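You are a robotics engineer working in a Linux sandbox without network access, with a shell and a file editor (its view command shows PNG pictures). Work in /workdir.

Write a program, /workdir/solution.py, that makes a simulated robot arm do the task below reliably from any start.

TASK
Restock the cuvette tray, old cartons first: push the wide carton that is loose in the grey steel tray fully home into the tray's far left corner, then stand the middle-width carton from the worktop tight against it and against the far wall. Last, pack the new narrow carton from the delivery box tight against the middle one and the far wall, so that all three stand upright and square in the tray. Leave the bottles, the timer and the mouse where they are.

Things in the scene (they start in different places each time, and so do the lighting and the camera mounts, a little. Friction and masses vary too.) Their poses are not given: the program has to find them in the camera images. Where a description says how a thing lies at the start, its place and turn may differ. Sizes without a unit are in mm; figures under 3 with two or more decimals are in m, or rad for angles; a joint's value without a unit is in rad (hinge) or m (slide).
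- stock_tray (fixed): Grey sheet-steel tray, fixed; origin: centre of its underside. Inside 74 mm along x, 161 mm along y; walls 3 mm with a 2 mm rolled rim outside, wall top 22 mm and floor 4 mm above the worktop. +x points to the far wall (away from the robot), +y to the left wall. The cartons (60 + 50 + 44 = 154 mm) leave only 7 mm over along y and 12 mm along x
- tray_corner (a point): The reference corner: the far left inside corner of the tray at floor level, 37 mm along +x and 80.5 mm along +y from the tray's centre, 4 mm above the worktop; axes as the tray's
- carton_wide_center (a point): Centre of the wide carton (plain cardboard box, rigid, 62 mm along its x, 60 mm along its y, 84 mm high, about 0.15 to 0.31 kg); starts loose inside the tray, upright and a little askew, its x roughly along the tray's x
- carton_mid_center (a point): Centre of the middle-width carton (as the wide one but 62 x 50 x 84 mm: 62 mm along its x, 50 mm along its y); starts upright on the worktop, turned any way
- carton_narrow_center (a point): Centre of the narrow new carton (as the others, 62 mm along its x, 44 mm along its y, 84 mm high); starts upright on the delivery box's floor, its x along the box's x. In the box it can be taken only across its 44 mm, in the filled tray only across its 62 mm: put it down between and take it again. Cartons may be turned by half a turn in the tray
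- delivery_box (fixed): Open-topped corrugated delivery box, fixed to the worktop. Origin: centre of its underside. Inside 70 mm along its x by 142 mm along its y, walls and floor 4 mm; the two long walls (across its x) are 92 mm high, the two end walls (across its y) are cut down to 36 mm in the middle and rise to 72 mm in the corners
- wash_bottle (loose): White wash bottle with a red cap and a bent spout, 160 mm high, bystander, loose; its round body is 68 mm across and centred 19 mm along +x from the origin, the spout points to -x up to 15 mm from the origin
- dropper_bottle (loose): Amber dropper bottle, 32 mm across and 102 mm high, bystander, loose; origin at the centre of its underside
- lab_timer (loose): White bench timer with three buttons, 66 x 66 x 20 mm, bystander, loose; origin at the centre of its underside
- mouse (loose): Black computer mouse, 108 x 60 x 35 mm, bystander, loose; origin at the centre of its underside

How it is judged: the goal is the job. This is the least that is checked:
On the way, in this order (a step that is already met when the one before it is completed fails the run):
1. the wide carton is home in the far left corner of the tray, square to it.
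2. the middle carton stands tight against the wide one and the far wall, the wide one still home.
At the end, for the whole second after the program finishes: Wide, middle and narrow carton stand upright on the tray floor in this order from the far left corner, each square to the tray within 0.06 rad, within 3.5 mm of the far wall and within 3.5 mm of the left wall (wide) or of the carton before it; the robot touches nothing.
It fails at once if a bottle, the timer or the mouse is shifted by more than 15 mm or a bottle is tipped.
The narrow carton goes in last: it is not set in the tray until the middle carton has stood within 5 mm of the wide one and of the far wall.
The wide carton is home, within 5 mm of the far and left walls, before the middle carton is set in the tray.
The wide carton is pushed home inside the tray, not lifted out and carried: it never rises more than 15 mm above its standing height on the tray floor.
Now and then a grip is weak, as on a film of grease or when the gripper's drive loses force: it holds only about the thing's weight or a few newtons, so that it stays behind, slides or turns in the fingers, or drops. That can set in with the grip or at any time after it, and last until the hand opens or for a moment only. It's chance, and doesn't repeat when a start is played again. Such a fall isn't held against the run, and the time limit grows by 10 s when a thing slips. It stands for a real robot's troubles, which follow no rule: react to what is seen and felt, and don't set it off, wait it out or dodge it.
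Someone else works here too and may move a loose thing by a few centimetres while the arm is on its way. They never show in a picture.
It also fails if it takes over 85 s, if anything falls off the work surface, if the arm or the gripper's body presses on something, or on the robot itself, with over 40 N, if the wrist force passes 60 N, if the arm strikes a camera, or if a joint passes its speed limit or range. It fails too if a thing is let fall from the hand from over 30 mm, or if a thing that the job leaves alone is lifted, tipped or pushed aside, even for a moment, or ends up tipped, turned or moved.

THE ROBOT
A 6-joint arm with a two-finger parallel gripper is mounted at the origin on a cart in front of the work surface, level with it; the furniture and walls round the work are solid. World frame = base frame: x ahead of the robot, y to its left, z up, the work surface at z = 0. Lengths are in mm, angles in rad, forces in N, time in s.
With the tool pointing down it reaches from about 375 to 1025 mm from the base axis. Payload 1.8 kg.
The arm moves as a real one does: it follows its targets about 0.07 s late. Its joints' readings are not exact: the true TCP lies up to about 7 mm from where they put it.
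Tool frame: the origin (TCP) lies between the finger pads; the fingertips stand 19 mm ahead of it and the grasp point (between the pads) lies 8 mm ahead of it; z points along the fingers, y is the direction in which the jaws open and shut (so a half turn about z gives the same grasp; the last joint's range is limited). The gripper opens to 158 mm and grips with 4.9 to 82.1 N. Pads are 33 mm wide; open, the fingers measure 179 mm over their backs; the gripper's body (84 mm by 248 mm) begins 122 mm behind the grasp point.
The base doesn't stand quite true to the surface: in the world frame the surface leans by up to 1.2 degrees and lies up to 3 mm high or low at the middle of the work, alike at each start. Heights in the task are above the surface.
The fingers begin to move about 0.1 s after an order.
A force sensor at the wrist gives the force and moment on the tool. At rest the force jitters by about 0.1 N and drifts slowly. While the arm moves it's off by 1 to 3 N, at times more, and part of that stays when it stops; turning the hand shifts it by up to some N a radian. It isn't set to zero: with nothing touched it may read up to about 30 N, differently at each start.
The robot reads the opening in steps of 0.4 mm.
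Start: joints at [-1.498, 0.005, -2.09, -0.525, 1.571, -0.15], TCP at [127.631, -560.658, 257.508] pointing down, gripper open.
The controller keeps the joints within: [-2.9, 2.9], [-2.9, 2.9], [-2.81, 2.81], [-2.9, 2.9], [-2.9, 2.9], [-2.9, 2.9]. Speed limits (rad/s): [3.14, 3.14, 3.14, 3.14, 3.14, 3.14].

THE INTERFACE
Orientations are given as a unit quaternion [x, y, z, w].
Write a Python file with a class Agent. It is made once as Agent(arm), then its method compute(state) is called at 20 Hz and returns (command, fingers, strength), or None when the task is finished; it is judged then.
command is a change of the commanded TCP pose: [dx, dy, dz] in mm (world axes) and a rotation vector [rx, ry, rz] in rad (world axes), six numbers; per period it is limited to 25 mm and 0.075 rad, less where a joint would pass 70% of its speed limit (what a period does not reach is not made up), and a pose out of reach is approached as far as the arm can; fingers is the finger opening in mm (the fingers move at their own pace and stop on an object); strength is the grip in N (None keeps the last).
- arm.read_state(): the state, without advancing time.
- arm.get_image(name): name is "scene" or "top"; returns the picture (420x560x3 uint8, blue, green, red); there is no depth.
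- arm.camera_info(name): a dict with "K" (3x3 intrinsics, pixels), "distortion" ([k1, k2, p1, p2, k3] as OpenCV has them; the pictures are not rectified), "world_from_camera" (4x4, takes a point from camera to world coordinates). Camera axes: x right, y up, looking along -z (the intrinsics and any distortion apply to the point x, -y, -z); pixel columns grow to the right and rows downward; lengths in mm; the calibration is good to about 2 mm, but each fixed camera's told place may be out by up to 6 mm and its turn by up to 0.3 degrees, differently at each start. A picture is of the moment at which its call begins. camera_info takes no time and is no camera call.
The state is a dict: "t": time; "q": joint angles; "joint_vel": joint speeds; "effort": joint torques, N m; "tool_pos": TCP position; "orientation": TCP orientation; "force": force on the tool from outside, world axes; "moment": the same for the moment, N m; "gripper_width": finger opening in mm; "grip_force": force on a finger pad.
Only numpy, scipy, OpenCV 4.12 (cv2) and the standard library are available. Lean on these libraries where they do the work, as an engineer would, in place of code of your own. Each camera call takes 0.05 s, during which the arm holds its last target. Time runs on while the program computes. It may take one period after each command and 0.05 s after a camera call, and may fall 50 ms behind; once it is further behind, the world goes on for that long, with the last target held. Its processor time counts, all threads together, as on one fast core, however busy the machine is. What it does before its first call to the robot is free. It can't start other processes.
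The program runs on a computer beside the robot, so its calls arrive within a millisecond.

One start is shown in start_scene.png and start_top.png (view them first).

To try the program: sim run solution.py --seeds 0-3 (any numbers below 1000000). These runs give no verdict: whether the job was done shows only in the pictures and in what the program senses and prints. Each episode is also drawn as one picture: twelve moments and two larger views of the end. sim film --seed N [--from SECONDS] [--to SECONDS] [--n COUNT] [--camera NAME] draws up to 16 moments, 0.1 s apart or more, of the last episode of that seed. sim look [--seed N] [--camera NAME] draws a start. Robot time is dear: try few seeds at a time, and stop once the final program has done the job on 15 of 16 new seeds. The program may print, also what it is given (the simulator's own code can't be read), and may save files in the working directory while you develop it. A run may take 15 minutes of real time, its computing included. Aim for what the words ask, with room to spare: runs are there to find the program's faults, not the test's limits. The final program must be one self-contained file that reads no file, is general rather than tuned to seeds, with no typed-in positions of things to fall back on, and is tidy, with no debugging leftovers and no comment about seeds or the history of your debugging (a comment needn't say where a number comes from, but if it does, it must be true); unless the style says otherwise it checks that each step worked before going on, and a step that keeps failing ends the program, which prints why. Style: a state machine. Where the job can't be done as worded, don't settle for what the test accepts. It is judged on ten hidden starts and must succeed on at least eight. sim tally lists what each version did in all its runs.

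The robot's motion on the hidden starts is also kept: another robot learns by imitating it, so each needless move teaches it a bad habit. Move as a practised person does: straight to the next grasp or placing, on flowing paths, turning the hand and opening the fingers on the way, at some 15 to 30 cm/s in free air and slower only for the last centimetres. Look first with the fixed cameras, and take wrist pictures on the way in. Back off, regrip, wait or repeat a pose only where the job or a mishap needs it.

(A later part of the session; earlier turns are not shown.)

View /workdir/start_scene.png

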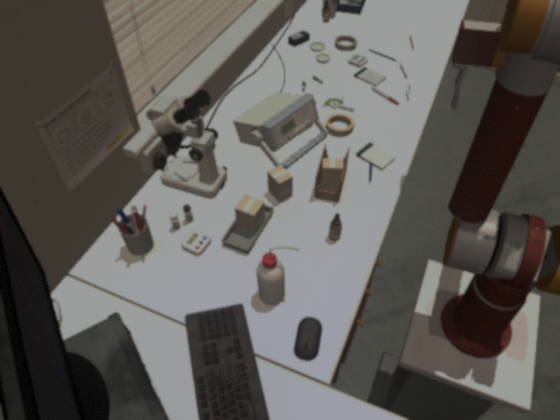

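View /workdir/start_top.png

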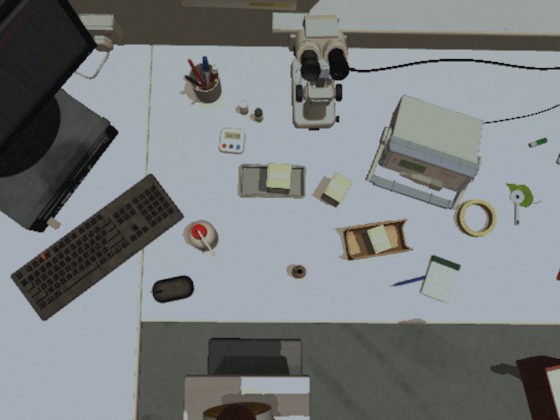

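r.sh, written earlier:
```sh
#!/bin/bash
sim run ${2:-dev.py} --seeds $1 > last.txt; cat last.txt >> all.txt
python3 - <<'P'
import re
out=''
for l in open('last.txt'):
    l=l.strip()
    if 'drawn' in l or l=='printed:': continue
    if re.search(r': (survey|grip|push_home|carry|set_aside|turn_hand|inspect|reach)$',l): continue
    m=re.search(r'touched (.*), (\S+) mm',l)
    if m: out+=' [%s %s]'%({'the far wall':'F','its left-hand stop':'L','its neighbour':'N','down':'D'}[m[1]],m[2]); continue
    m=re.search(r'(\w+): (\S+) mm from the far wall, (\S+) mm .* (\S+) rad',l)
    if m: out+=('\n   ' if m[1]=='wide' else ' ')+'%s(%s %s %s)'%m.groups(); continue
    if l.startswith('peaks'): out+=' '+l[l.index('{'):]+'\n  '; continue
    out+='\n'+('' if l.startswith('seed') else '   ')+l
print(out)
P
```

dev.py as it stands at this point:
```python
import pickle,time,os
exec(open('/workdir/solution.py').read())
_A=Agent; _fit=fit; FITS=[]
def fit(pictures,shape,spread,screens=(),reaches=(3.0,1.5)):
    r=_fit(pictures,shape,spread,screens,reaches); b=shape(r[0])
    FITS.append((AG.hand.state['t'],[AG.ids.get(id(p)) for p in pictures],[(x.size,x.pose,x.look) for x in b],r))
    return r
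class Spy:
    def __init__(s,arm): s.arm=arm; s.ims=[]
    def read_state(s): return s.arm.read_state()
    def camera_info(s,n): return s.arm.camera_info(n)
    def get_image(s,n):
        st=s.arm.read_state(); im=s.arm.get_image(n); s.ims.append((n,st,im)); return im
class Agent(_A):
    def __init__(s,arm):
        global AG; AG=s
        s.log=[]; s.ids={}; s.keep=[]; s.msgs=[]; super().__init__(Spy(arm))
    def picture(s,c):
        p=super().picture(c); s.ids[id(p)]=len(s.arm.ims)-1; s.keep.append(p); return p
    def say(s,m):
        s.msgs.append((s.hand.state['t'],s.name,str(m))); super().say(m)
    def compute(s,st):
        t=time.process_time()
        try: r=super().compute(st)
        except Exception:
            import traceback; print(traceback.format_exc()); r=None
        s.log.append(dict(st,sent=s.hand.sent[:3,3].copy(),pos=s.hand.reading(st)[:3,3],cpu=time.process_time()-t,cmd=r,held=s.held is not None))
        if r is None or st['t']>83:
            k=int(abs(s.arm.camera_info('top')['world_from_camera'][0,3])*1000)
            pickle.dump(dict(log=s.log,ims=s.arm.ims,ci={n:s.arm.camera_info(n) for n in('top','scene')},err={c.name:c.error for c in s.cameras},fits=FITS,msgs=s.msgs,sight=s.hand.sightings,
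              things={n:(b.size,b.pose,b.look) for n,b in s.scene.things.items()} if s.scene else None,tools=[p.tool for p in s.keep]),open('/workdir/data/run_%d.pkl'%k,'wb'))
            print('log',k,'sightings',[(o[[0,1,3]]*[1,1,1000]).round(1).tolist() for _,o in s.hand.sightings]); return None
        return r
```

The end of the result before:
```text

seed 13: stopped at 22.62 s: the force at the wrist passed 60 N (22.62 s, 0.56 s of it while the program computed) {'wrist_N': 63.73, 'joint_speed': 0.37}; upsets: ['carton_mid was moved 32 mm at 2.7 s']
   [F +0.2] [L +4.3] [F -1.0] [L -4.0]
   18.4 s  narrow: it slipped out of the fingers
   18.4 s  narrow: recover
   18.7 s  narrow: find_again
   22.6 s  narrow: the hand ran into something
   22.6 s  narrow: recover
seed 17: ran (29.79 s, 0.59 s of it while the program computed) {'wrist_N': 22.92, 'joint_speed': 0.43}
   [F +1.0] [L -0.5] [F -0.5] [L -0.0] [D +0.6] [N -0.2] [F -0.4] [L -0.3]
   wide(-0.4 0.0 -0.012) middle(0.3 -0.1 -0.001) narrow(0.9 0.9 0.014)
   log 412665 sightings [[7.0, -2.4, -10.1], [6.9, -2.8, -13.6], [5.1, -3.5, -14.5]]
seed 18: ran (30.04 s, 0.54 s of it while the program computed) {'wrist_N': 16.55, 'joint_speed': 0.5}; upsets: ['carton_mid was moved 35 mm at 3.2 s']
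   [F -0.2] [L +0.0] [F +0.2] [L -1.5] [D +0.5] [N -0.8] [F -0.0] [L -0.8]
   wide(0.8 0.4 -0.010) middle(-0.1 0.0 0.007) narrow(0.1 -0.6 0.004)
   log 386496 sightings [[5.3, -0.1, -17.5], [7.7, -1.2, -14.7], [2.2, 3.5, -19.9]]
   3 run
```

```bash
cd /workdir && sed -n 1,30p last.txt; sim film --seed 13 --from 17.0 --to 22.6 --n 16 --camera scene; ls -t pics | head -5
```

```text
seed 13: stopped at 22.62 s: the force at the wrist passed 60 N (22.62 s, 0.56 s of it while the program computed)
  peaks (forces smoothed over 0.04 s; joint_speed as a share of its limit): {'wrist_N': 63.73, 'joint_speed': 0.37}; upsets: ['carton_mid was moved 32 mm at 2.7 s']
  printed:
      0.0 s  : survey
      0.7 s  : reach
      4.8 s  wide: grip
      5.2 s  wide: push_home
      6.6 s  wide: touched the far wall, +0.2 mm from where it was expected
      7.5 s  wide: touched its left-hand stop, +4.3 mm from where it was expected
      7.9 s  wide: reach
     10.3 s  middle: grip
     10.6 s  middle: carry
     12.9 s  middle: push_home
     13.2 s  middle: touched the far wall, -1.0 mm from where it was expected
     13.6 s  middle: touched its left-hand stop, -4.0 mm from where it was expected
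     14.0 s  middle: reach
     17.4 s  narrow: grip
     17.7 s  narrow: set_aside
     18.4 s  narrow: it slipped out of the fingers
     18.4 s  narrow: recover
     18.7 s  narrow: find_again
     20.6 s  narrow: reach
     22.6 s  narrow: the hand ran into something
     22.6 s  narrow: recover
seed 17: ran (29.79 s, 0.59 s of it while the program computed)
  peaks (forces smoothed over 0.04 s; joint_speed as a share of its limit): {'wrist_N': 22.92, 'joint_speed': 0.43}
  printed:
      0.0 s  : survey
      0.7 s  : reach
      4.4 s  wide: grip
picture: /workdir/pics/part_3_13.png
part_3_13.png
film_49_18.png
film_49_17.png
film_49_13.png
part_2_13.png
```

View /workdir/pics/part_3_13.png

View /workdir/pics/film_49_13.png

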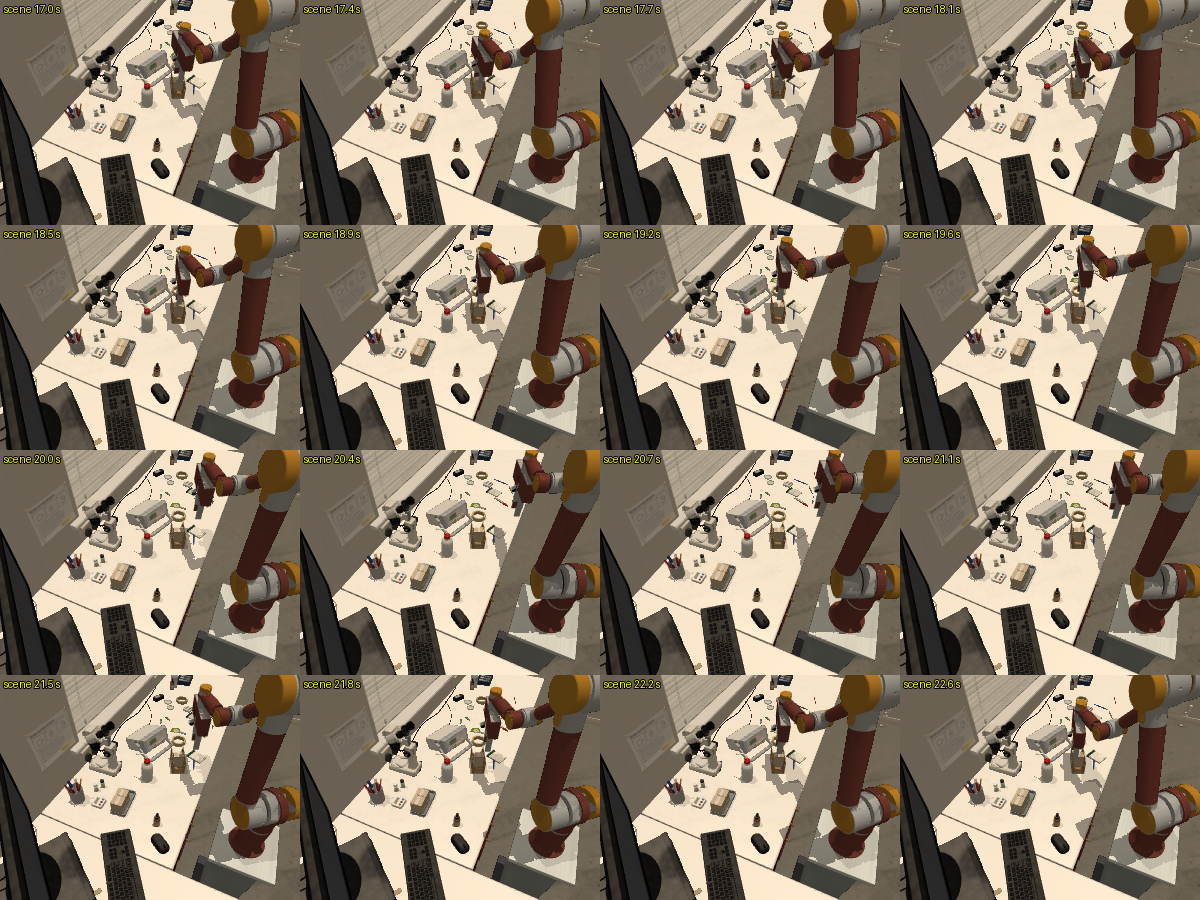

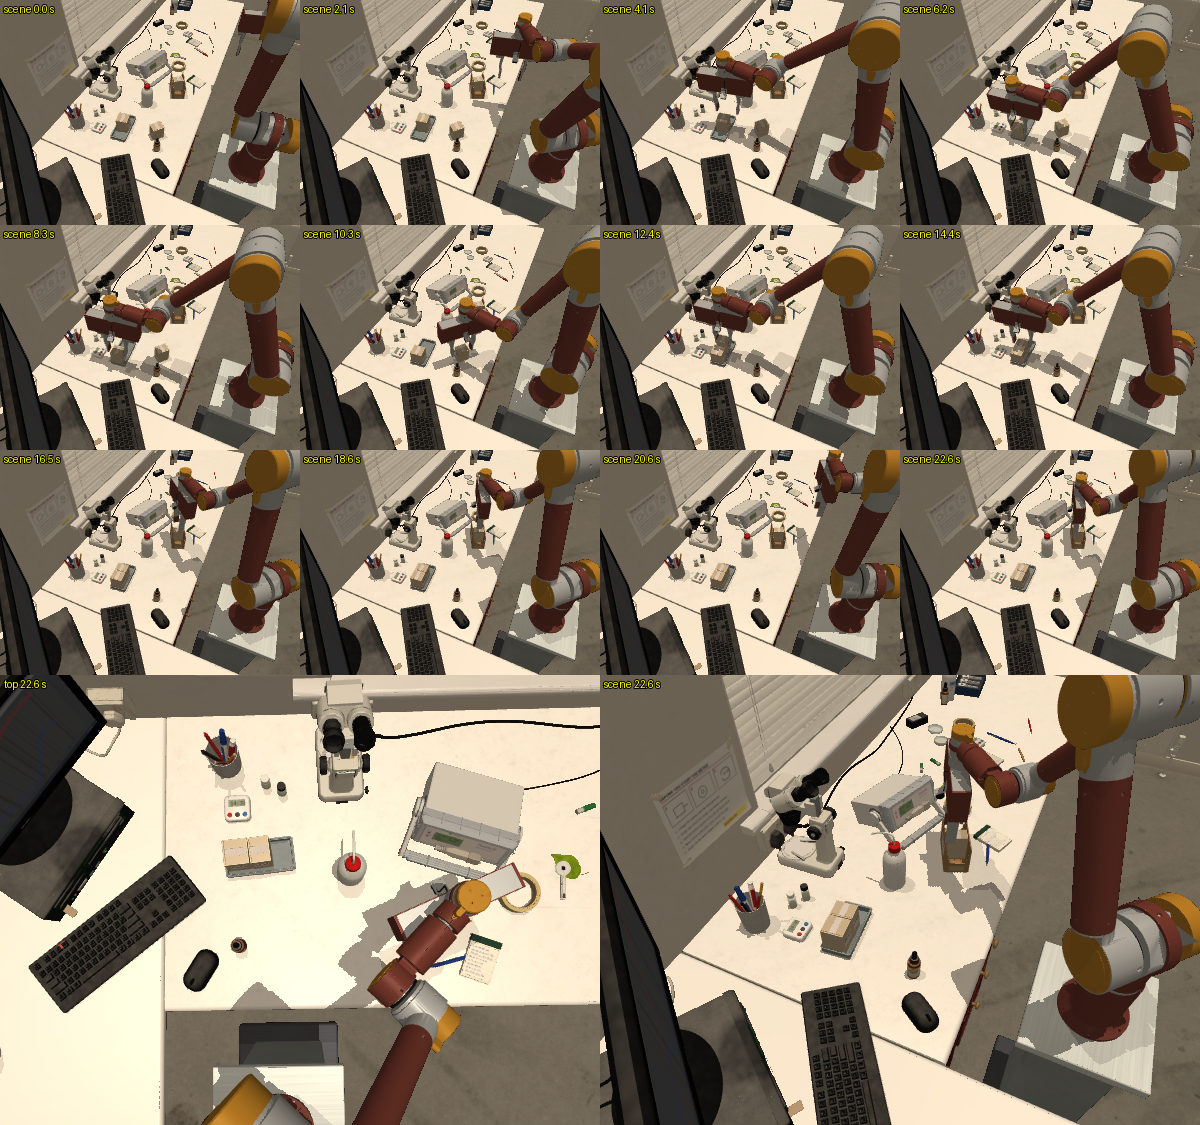

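```bash
cd /workdir && sim film --seed 13 --from 20.5 --to 20.5 --n 1 --camera top; sim film --seed 13 --from 0.1 --to 0.1 --n 1 --camera top;  sim film --seed 13 --from 22.6 --to 22.6 --n 1 --camera scene; python3 -c "
import cv2,glob
for f in sorted(glob.glob('pics/part_[4-6]_13.png')): print(f,cv2.imread(f).shape)"
```

```text
picture: /workdir/pics/part_4_13.png
picture: /workdir/pics/part_5_13.png
picture: /workdir/pics/part_6_13.png
pics/part_4_13.png (450, 1200, 3)
pics/part_5_13.png (450, 1200, 3)
pics/part_6_13.png (450, 1200, 3)
```

```bash
cd /workdir && python3 -c "
import cv2
a=cv2.imread('pics/part_4_13.png');b=cv2.imread('pics/part_5_13.png');c=cv2.imread('pics/part_6_13.png')
z=lambda im,x,y:cv2.resize(im[y-55:y+55,x-55:x+55],None,fx=5,fy=5,interpolation=cv2.INTER_CUBIC)
cv2.imwrite('z.png',cv2.hconcat([z(b,428,248),z(a,428,248),z(c,357,160)]))"
```

View /workdir/z.png

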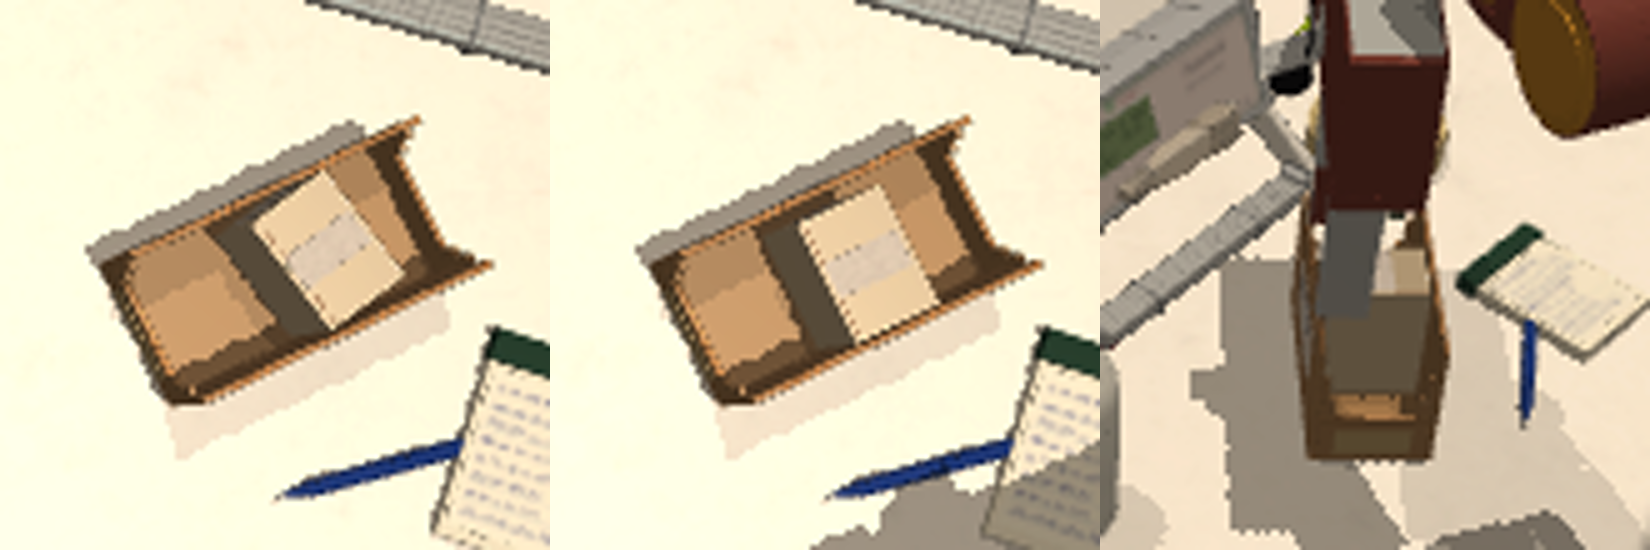

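```bash
cd /workdir && python3 - <<'E'
s=open('dev.py').read()
s=s.replace("if r is None or st['t']>83:","if r is None or st['t']>83 or (s.msgs and 'ran into' in s.msgs[-2][2] if len(s.msgs)>2 else 0) and not getattr(s,'dumped',0):\n            s.dumped=1")
s=s.replace("for _,o in s.hand.sightings]); return None","for _,o in s.hand.sightings])")
open('dev.py','w').write(s)
open('inj1.py','w').write(s+'''
_B=Agent
class Agent(_B):
    used=0
    def compute(s,st):
        r=super().compute(st)
        if r is not None and s.name=='narrow' and s.aloft and s.used<2 and s.held is not None:
            z=s.hand.position()[2]
            if 72<z<122: s.used=1; return r[0],47.0,r[2]
            if z>=122 and s.used==1: s.used=2
        return r
''')
E
./r.sh 13 inj1.py
```

```text

seed 13: stopped at 22.24 s: the force at the wrist passed 60 N (22.24 s, 0.63 s of it while the program computed) {'wrist_N': 60.89, 'joint_speed': 0.37}; upsets: ['carton_mid was moved 32 mm at 2.7 s']
   [F +0.3] [L -0.0] [F -1.1] [L -4.5]
   18.5 s  narrow: it slipped out of the fingers
   18.5 s  narrow: recover
   18.8 s  narrow: find_again
   22.2 s  narrow: the hand ran into something
   22.2 s  narrow: recover
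   log 415751 sightings [[8.5, 0.1, -15.1], [5.8, 2.8, -15.5], [5.2, -5.0, -17.4], [3.8, -7.3, -17.0]]
   1 run
```

```bash
cd /workdir && python3 an.py 415751 f 15 23; python3 an.py 415751 t 20.9 22.3
```

View /workdir/z.png

```text
16.18 [10, 11] (49.7, 245.0, 96.5) [ 488.5 -297.9  347.2] yaw -2.35 [-2.036, -6.356, -0.002, -2.666] q0.61 79
16.18 [10, 11] (62.0, 44.0, 84.0) [ 499.9 -378.6   46. ] yaw 0.62 [3.268, 1.82, 0.007] q0.33 27
16.18 [10, 11] (62.0, 44.0, 84.0) [ 446.6 -442.7   42. ] yaw 0.51 [3.816, 1.48, -0.009] q0.10 63
16.18 [10, 11] (62.0, 44.0, 84.0) [ 438.  -440.6   42. ] yaw 2.44 [-1.553, -1.716, -0.004] q0.14 76
16.18 [10, 11] (62.0, 44.0, 84.0) [ 435.4 -440.8   42. ] yaw 1.94 [-0.84, -0.579, 0.021] q0.08 87
16.18 [10, 11] (62.0, 44.0, 84.0) [ 435.3 -413.3   42. ] yaw 1.42 [1.667, -3.115, -0.154] q0.06 65
16.18 [10, 11] (62.0, 44.0, 84.0) [ 441.1 -424.6   42. ] yaw 0.46 [4.036, -0.208, -0.067] q0.14 59
16.18 [10, 11] (62.0, 44.0, 84.0) [ 450.3 -433.    42. ] yaw 2.12 [3.068, 0.236, 0.027] q0.10 58
16.18 [10, 11] (62.0, 60.0, 84.0) [664.8  92.   46. ] yaw 0.10 [-0.168, 0.167, -0.037] q0.61 63
16.18 [10, 11] (62.0, 50.0, 84.0) [669.8  36.2  46. ] yaw 0.12 [-0.605, -0.813, 0.024] q0.56 67
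18.77 [12, 13] (62.0, 44.0, 84.0) [ 495.7 -371.5   46. ] yaw -2.70 [-1.211, 4.931, 0.021] q0.34 57
18.77 [12, 13] (62.0, 44.0, 84.0) [ 458.1 -246.2   42. ] yaw 0.53 [-0.665, -1.43, 0.006] q0.16 92
18.77 [12, 13] (62.0, 44.0, 84.0) [ 650.  -237.8   42. ] yaw 1.61 [3.538, -1.665, 0.036] q0.03 23
18.77 [12, 13] (62.0, 44.0, 84.0) [ 637.7 -239.9   42. ] yaw 1.95 [-0.14, -0.396, 0.027] q0.05 24
18.77 [12, 13] (62.0, 44.0, 84.0) [ 495.6 -371.5   46. ] yaw 0.44 [-0.074, 2.032, -0.081] q0.36 57
18.77 [12, 13] (62.0, 44.0, 84.0) [ 449.7 -236.4   42. ] yaw 0.63 [0.676, -4.74, -0.072] q0.17 92
18.77 [12, 13] (62.0, 44.0, 84.0) [ 455.3 -256.7   42. ] yaw 2.00 [0.484, -1.106, 0.079] q0.15 92
20.23 [14, 15] (62.0, 44.0, 84.0) [ 496.  -372.4   46. ] yaw -2.69 [-0.963, 4.0, 0.037] q0.34 79
20.23 [14, 15] (62.0, 44.0, 84.0) [ 490.8 -374.9   46. ] yaw 0.45 [-0.533, 1.132, -0.072] q0.32 66
20.23 [14, 15] (62.0, 44.0, 84.0) [ 510.2 -365.7   46. ] yaw 0.42 [-0.166, 2.423, 0.07] q0.35 80
20.23 [14, 15] (62.0, 44.0, 84.0) [ 477.5 -312.    46. ] yaw 0.41 [0.225, 1.585, 0.058] q0.26 62
20.23 [14, 15] (62.0, 44.0, 84.0) [ 470.2 -385.1   46. ] yaw 0.45 [-3.806, 0.971, -0.074] q0.25 85
20.23 [14, 15] (62.0, 44.0, 84.0) [ 521.3 -412.2   46. ] yaw 0.35 [1.75, 3.04, -0.001] q0.13 60
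20.23 [14, 15] (62.0, 44.0, 84.0) [ 493.8 -373.3   46. ] yaw 0.44 [0.657, 2.013, 0.264] q0.27 82
21.63 [16, 17] (49.7, 245.0, 96.5) [ 443.6 -396.5  352.3] yaw -2.72 [-1.479, -2.359, 0.0, -5.14] q0.60 98
21.63 [16, 17] (62.0, 44.0, 84.0) [ 510.3 -365.8   46. ] yaw 0.40 [0.119, -0.165, -0.017] q0.34 80
21.63 [16, 17] (62.0, 44.0, 84.0) [ 490.5 -375.3   46. ] yaw 0.46 [-1.836, 1.522, -0.067] q0.22 67
21.63 [16, 17] (62.0, 44.0, 84.0) [ 510.4 -366.    46. ] yaw 0.40 [-0.282, 2.532, 0.049] q0.34 80
21.63 [16, 17] (62.0, 44.0, 84.0) [ 523.6 -420.5   46. ] yaw 0.39 [2.91, -2.471, 0.036] q0.13 54
21.63 [16, 17] (62.0, 44.0, 84.0) [ 467.5 -317.9   46. ] yaw 0.50 [-2.076, -3.632, 0.15] q0.23 79
21.63 [16, 17] (62.0, 44.0, 84.0) [ 492.9 -372.1   46. ] yaw 0.30 [-1.275, 3.808, 0.125] q0.21 76
21.63 [16, 17] (62.0, 44.0, 84.0) [ 510.9 -364.8   46. ] yaw 0.47 [0.678, -0.989, -0.223] q0.31 87
21.63 [16, 17] (62.0, 60.0, 84.0) [664.8  91.9  46. ] yaw 0.10 [-0.07, -0.078, -0.003] q0.50 73
21.63 [16, 17] (62.0, 50.0, 84.0) [669.8  36.3  46. ] yaw 0.12 [-0.041, 0.034, -0.003] q0.57 67
20.93 [ 392.2 -418.2  197.6] [-28.7 -13.7   8.4] [0. 0. 0.] [0. 0. 0.] w72.0 g0.0 cpu0 
20.98 [ 403.4 -412.5  193.5] [-28.6 -12.    6.9] [ 0.6 -1.3 -0.3] [ 2.  1. -0.] w72.0 g0.0 cpu0 
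21.03 [ 413.6 -407.3  189.6] [-27.6 -10.1   5.1] [-0.5 -2.  -1.7] [ 6.  3. -0.] w72.0 g0.0 cpu0 
21.08 [ 422.4 -402.8  186.2] [-25.2  -8.4   4. ] [ 0.4 -0.7 -2.3] [ 6. -2. -1.] w72.0 g0.0 cpu0 
21.13 [ 430.  -398.9  183.2] [-22.2  -7.    3.1] [-0.7 -1.9 -0.8] [ 3. -6.  0.] w72.0 g0.0 cpu0 
21.18 [ 436.7 -395.5  180.4] [-19.5  -5.8   2.4] [ 0.8 -0.8 -0.8] [ 4. -7.  0.] w72.0 g0.0 cpu0 
21.23 [ 443.  -392.3  177.7] [-18.   -4.9   1.8] [ 0.7 -0.6 -0.8] [ 5. -4.  0.] w72.0 g0.0 cpu0 
21.28 [ 449.2 -389.1  175. ] [-17.2  -4.8   1.8] [-0.1 -1.2 -2.5] [ 4.  1. -0.] w72.0 g0.0 cpu0 
21.33 [ 455.4 -385.9  172.2] [-16.5  -5.3   2.7] [-0.5 -1.1 -1.7] [ 1.  3. -0.] w72.0 g0.0 cpu4 
21.43 [ 461.6 -382.8  169.4] [-12.2  -3.7   2.8] [ 0.1  0.1 -1.8] [ 30. -18.   0.] w72.0 g0.0 cpu0 
21.48 [ 467.7 -379.7  166.4] [-16.1  -7.6   5.4] [-6.  -3.9 -0.1] [-25.  52.  -1.] w72.0 g0.0 cpu4 
21.58 [ 473.8 -376.6  163.2] [-10.7  -3.9   4.8] [ 0.8  1.6 -1.8] [ 46. -22.   0.] w72.0 g0.0 cpu0 
21.63 [ 480.1 -373.1  160. ] [-15.6  -8.2   6.7] [-6.1 -4.5 -1. ] [-27.  55.  -0.] w72.0 g0.0 cpu68 
21.68 [ 486.2 -369.7  156.4] [-14.   -8.9   8. ] [-0.4 -4.3 -0.2] [-18.   1.  -0.] w72.0 g0.0 cpu0 
21.73 [ 492.1 -366.5  152.6] [-12.7  -7.3   8.6] [-1.  -1.2  0.2] [15. -3.  0.] w72.0 g0.0 cpu0 
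21.78 [ 497.5 -363.5  148.2] [-12.4  -7.    8.9] [-1.  -2.6 -0.7] [ 1.  1. -0.] w72.0 g0.0 cpu0 
21.83 [ 501.5 -361.6  143.1] [-10.8  -5.7   9.8] [-0.9 -1.8 -1. ] [-4.  8. -0.] w72.0 g0.0 cpu0 
21.88 [ 504.1 -360.3  137.1] [-7.2 -3.5 11.7] [ 0.1 -1.1 -0.2] [ 7. -5. -0.] w72.0 g0.0 cpu0 
21.93 [ 505.4 -359.6  130.4] [-3.5 -1.7 13.8] [-0.6 -0.6  0.6] [13. -9. -1.] w72.0 g0.0 cpu0 
21.98 [ 505.7 -359.5  123. ] [-0.8 -0.9 15.6] [ 0.1 -1.1  1.1] [ 7. -2. -1.] w72.0 g0.0 cpu0 
22.03 [ 505.7 -359.5  115.5] [ 1.3 -0.8 17. ] [-0.8 -0.3 -1. ] [10.  5. -1.] w72.0 g0.0 cpu0 
22.08 [ 505.7 -359.5  108. ] [ 3.3 -1.8 18.8] [ 0.7 -2.1 -0.4] [ 2. -6.  0.] w72.0 g0.0 cpu0 
22.13 [ 505.1 -359.1  100.5] [ 4.5 -3.3 19.7] [-0.2 -3.5 -0.5] [-5.  2. -0.] w72.0 g0.0 cpu0 
22.18 [ 504.6 -358.6   93.1] [ 4.7 -3.8 19.3] [ 0.6 -2.6 -1.8] [-4.  2. -0.] w72.0 g0.0 cpu0 
22.23 [ 510.1 -362.7  109.5] [-0. -0.  0.] [-37.7  24.1  63.5] [1062. 1032.  149.] w72.4 g30.9 cpu1 ['the hand ran into something', 'recover']
```

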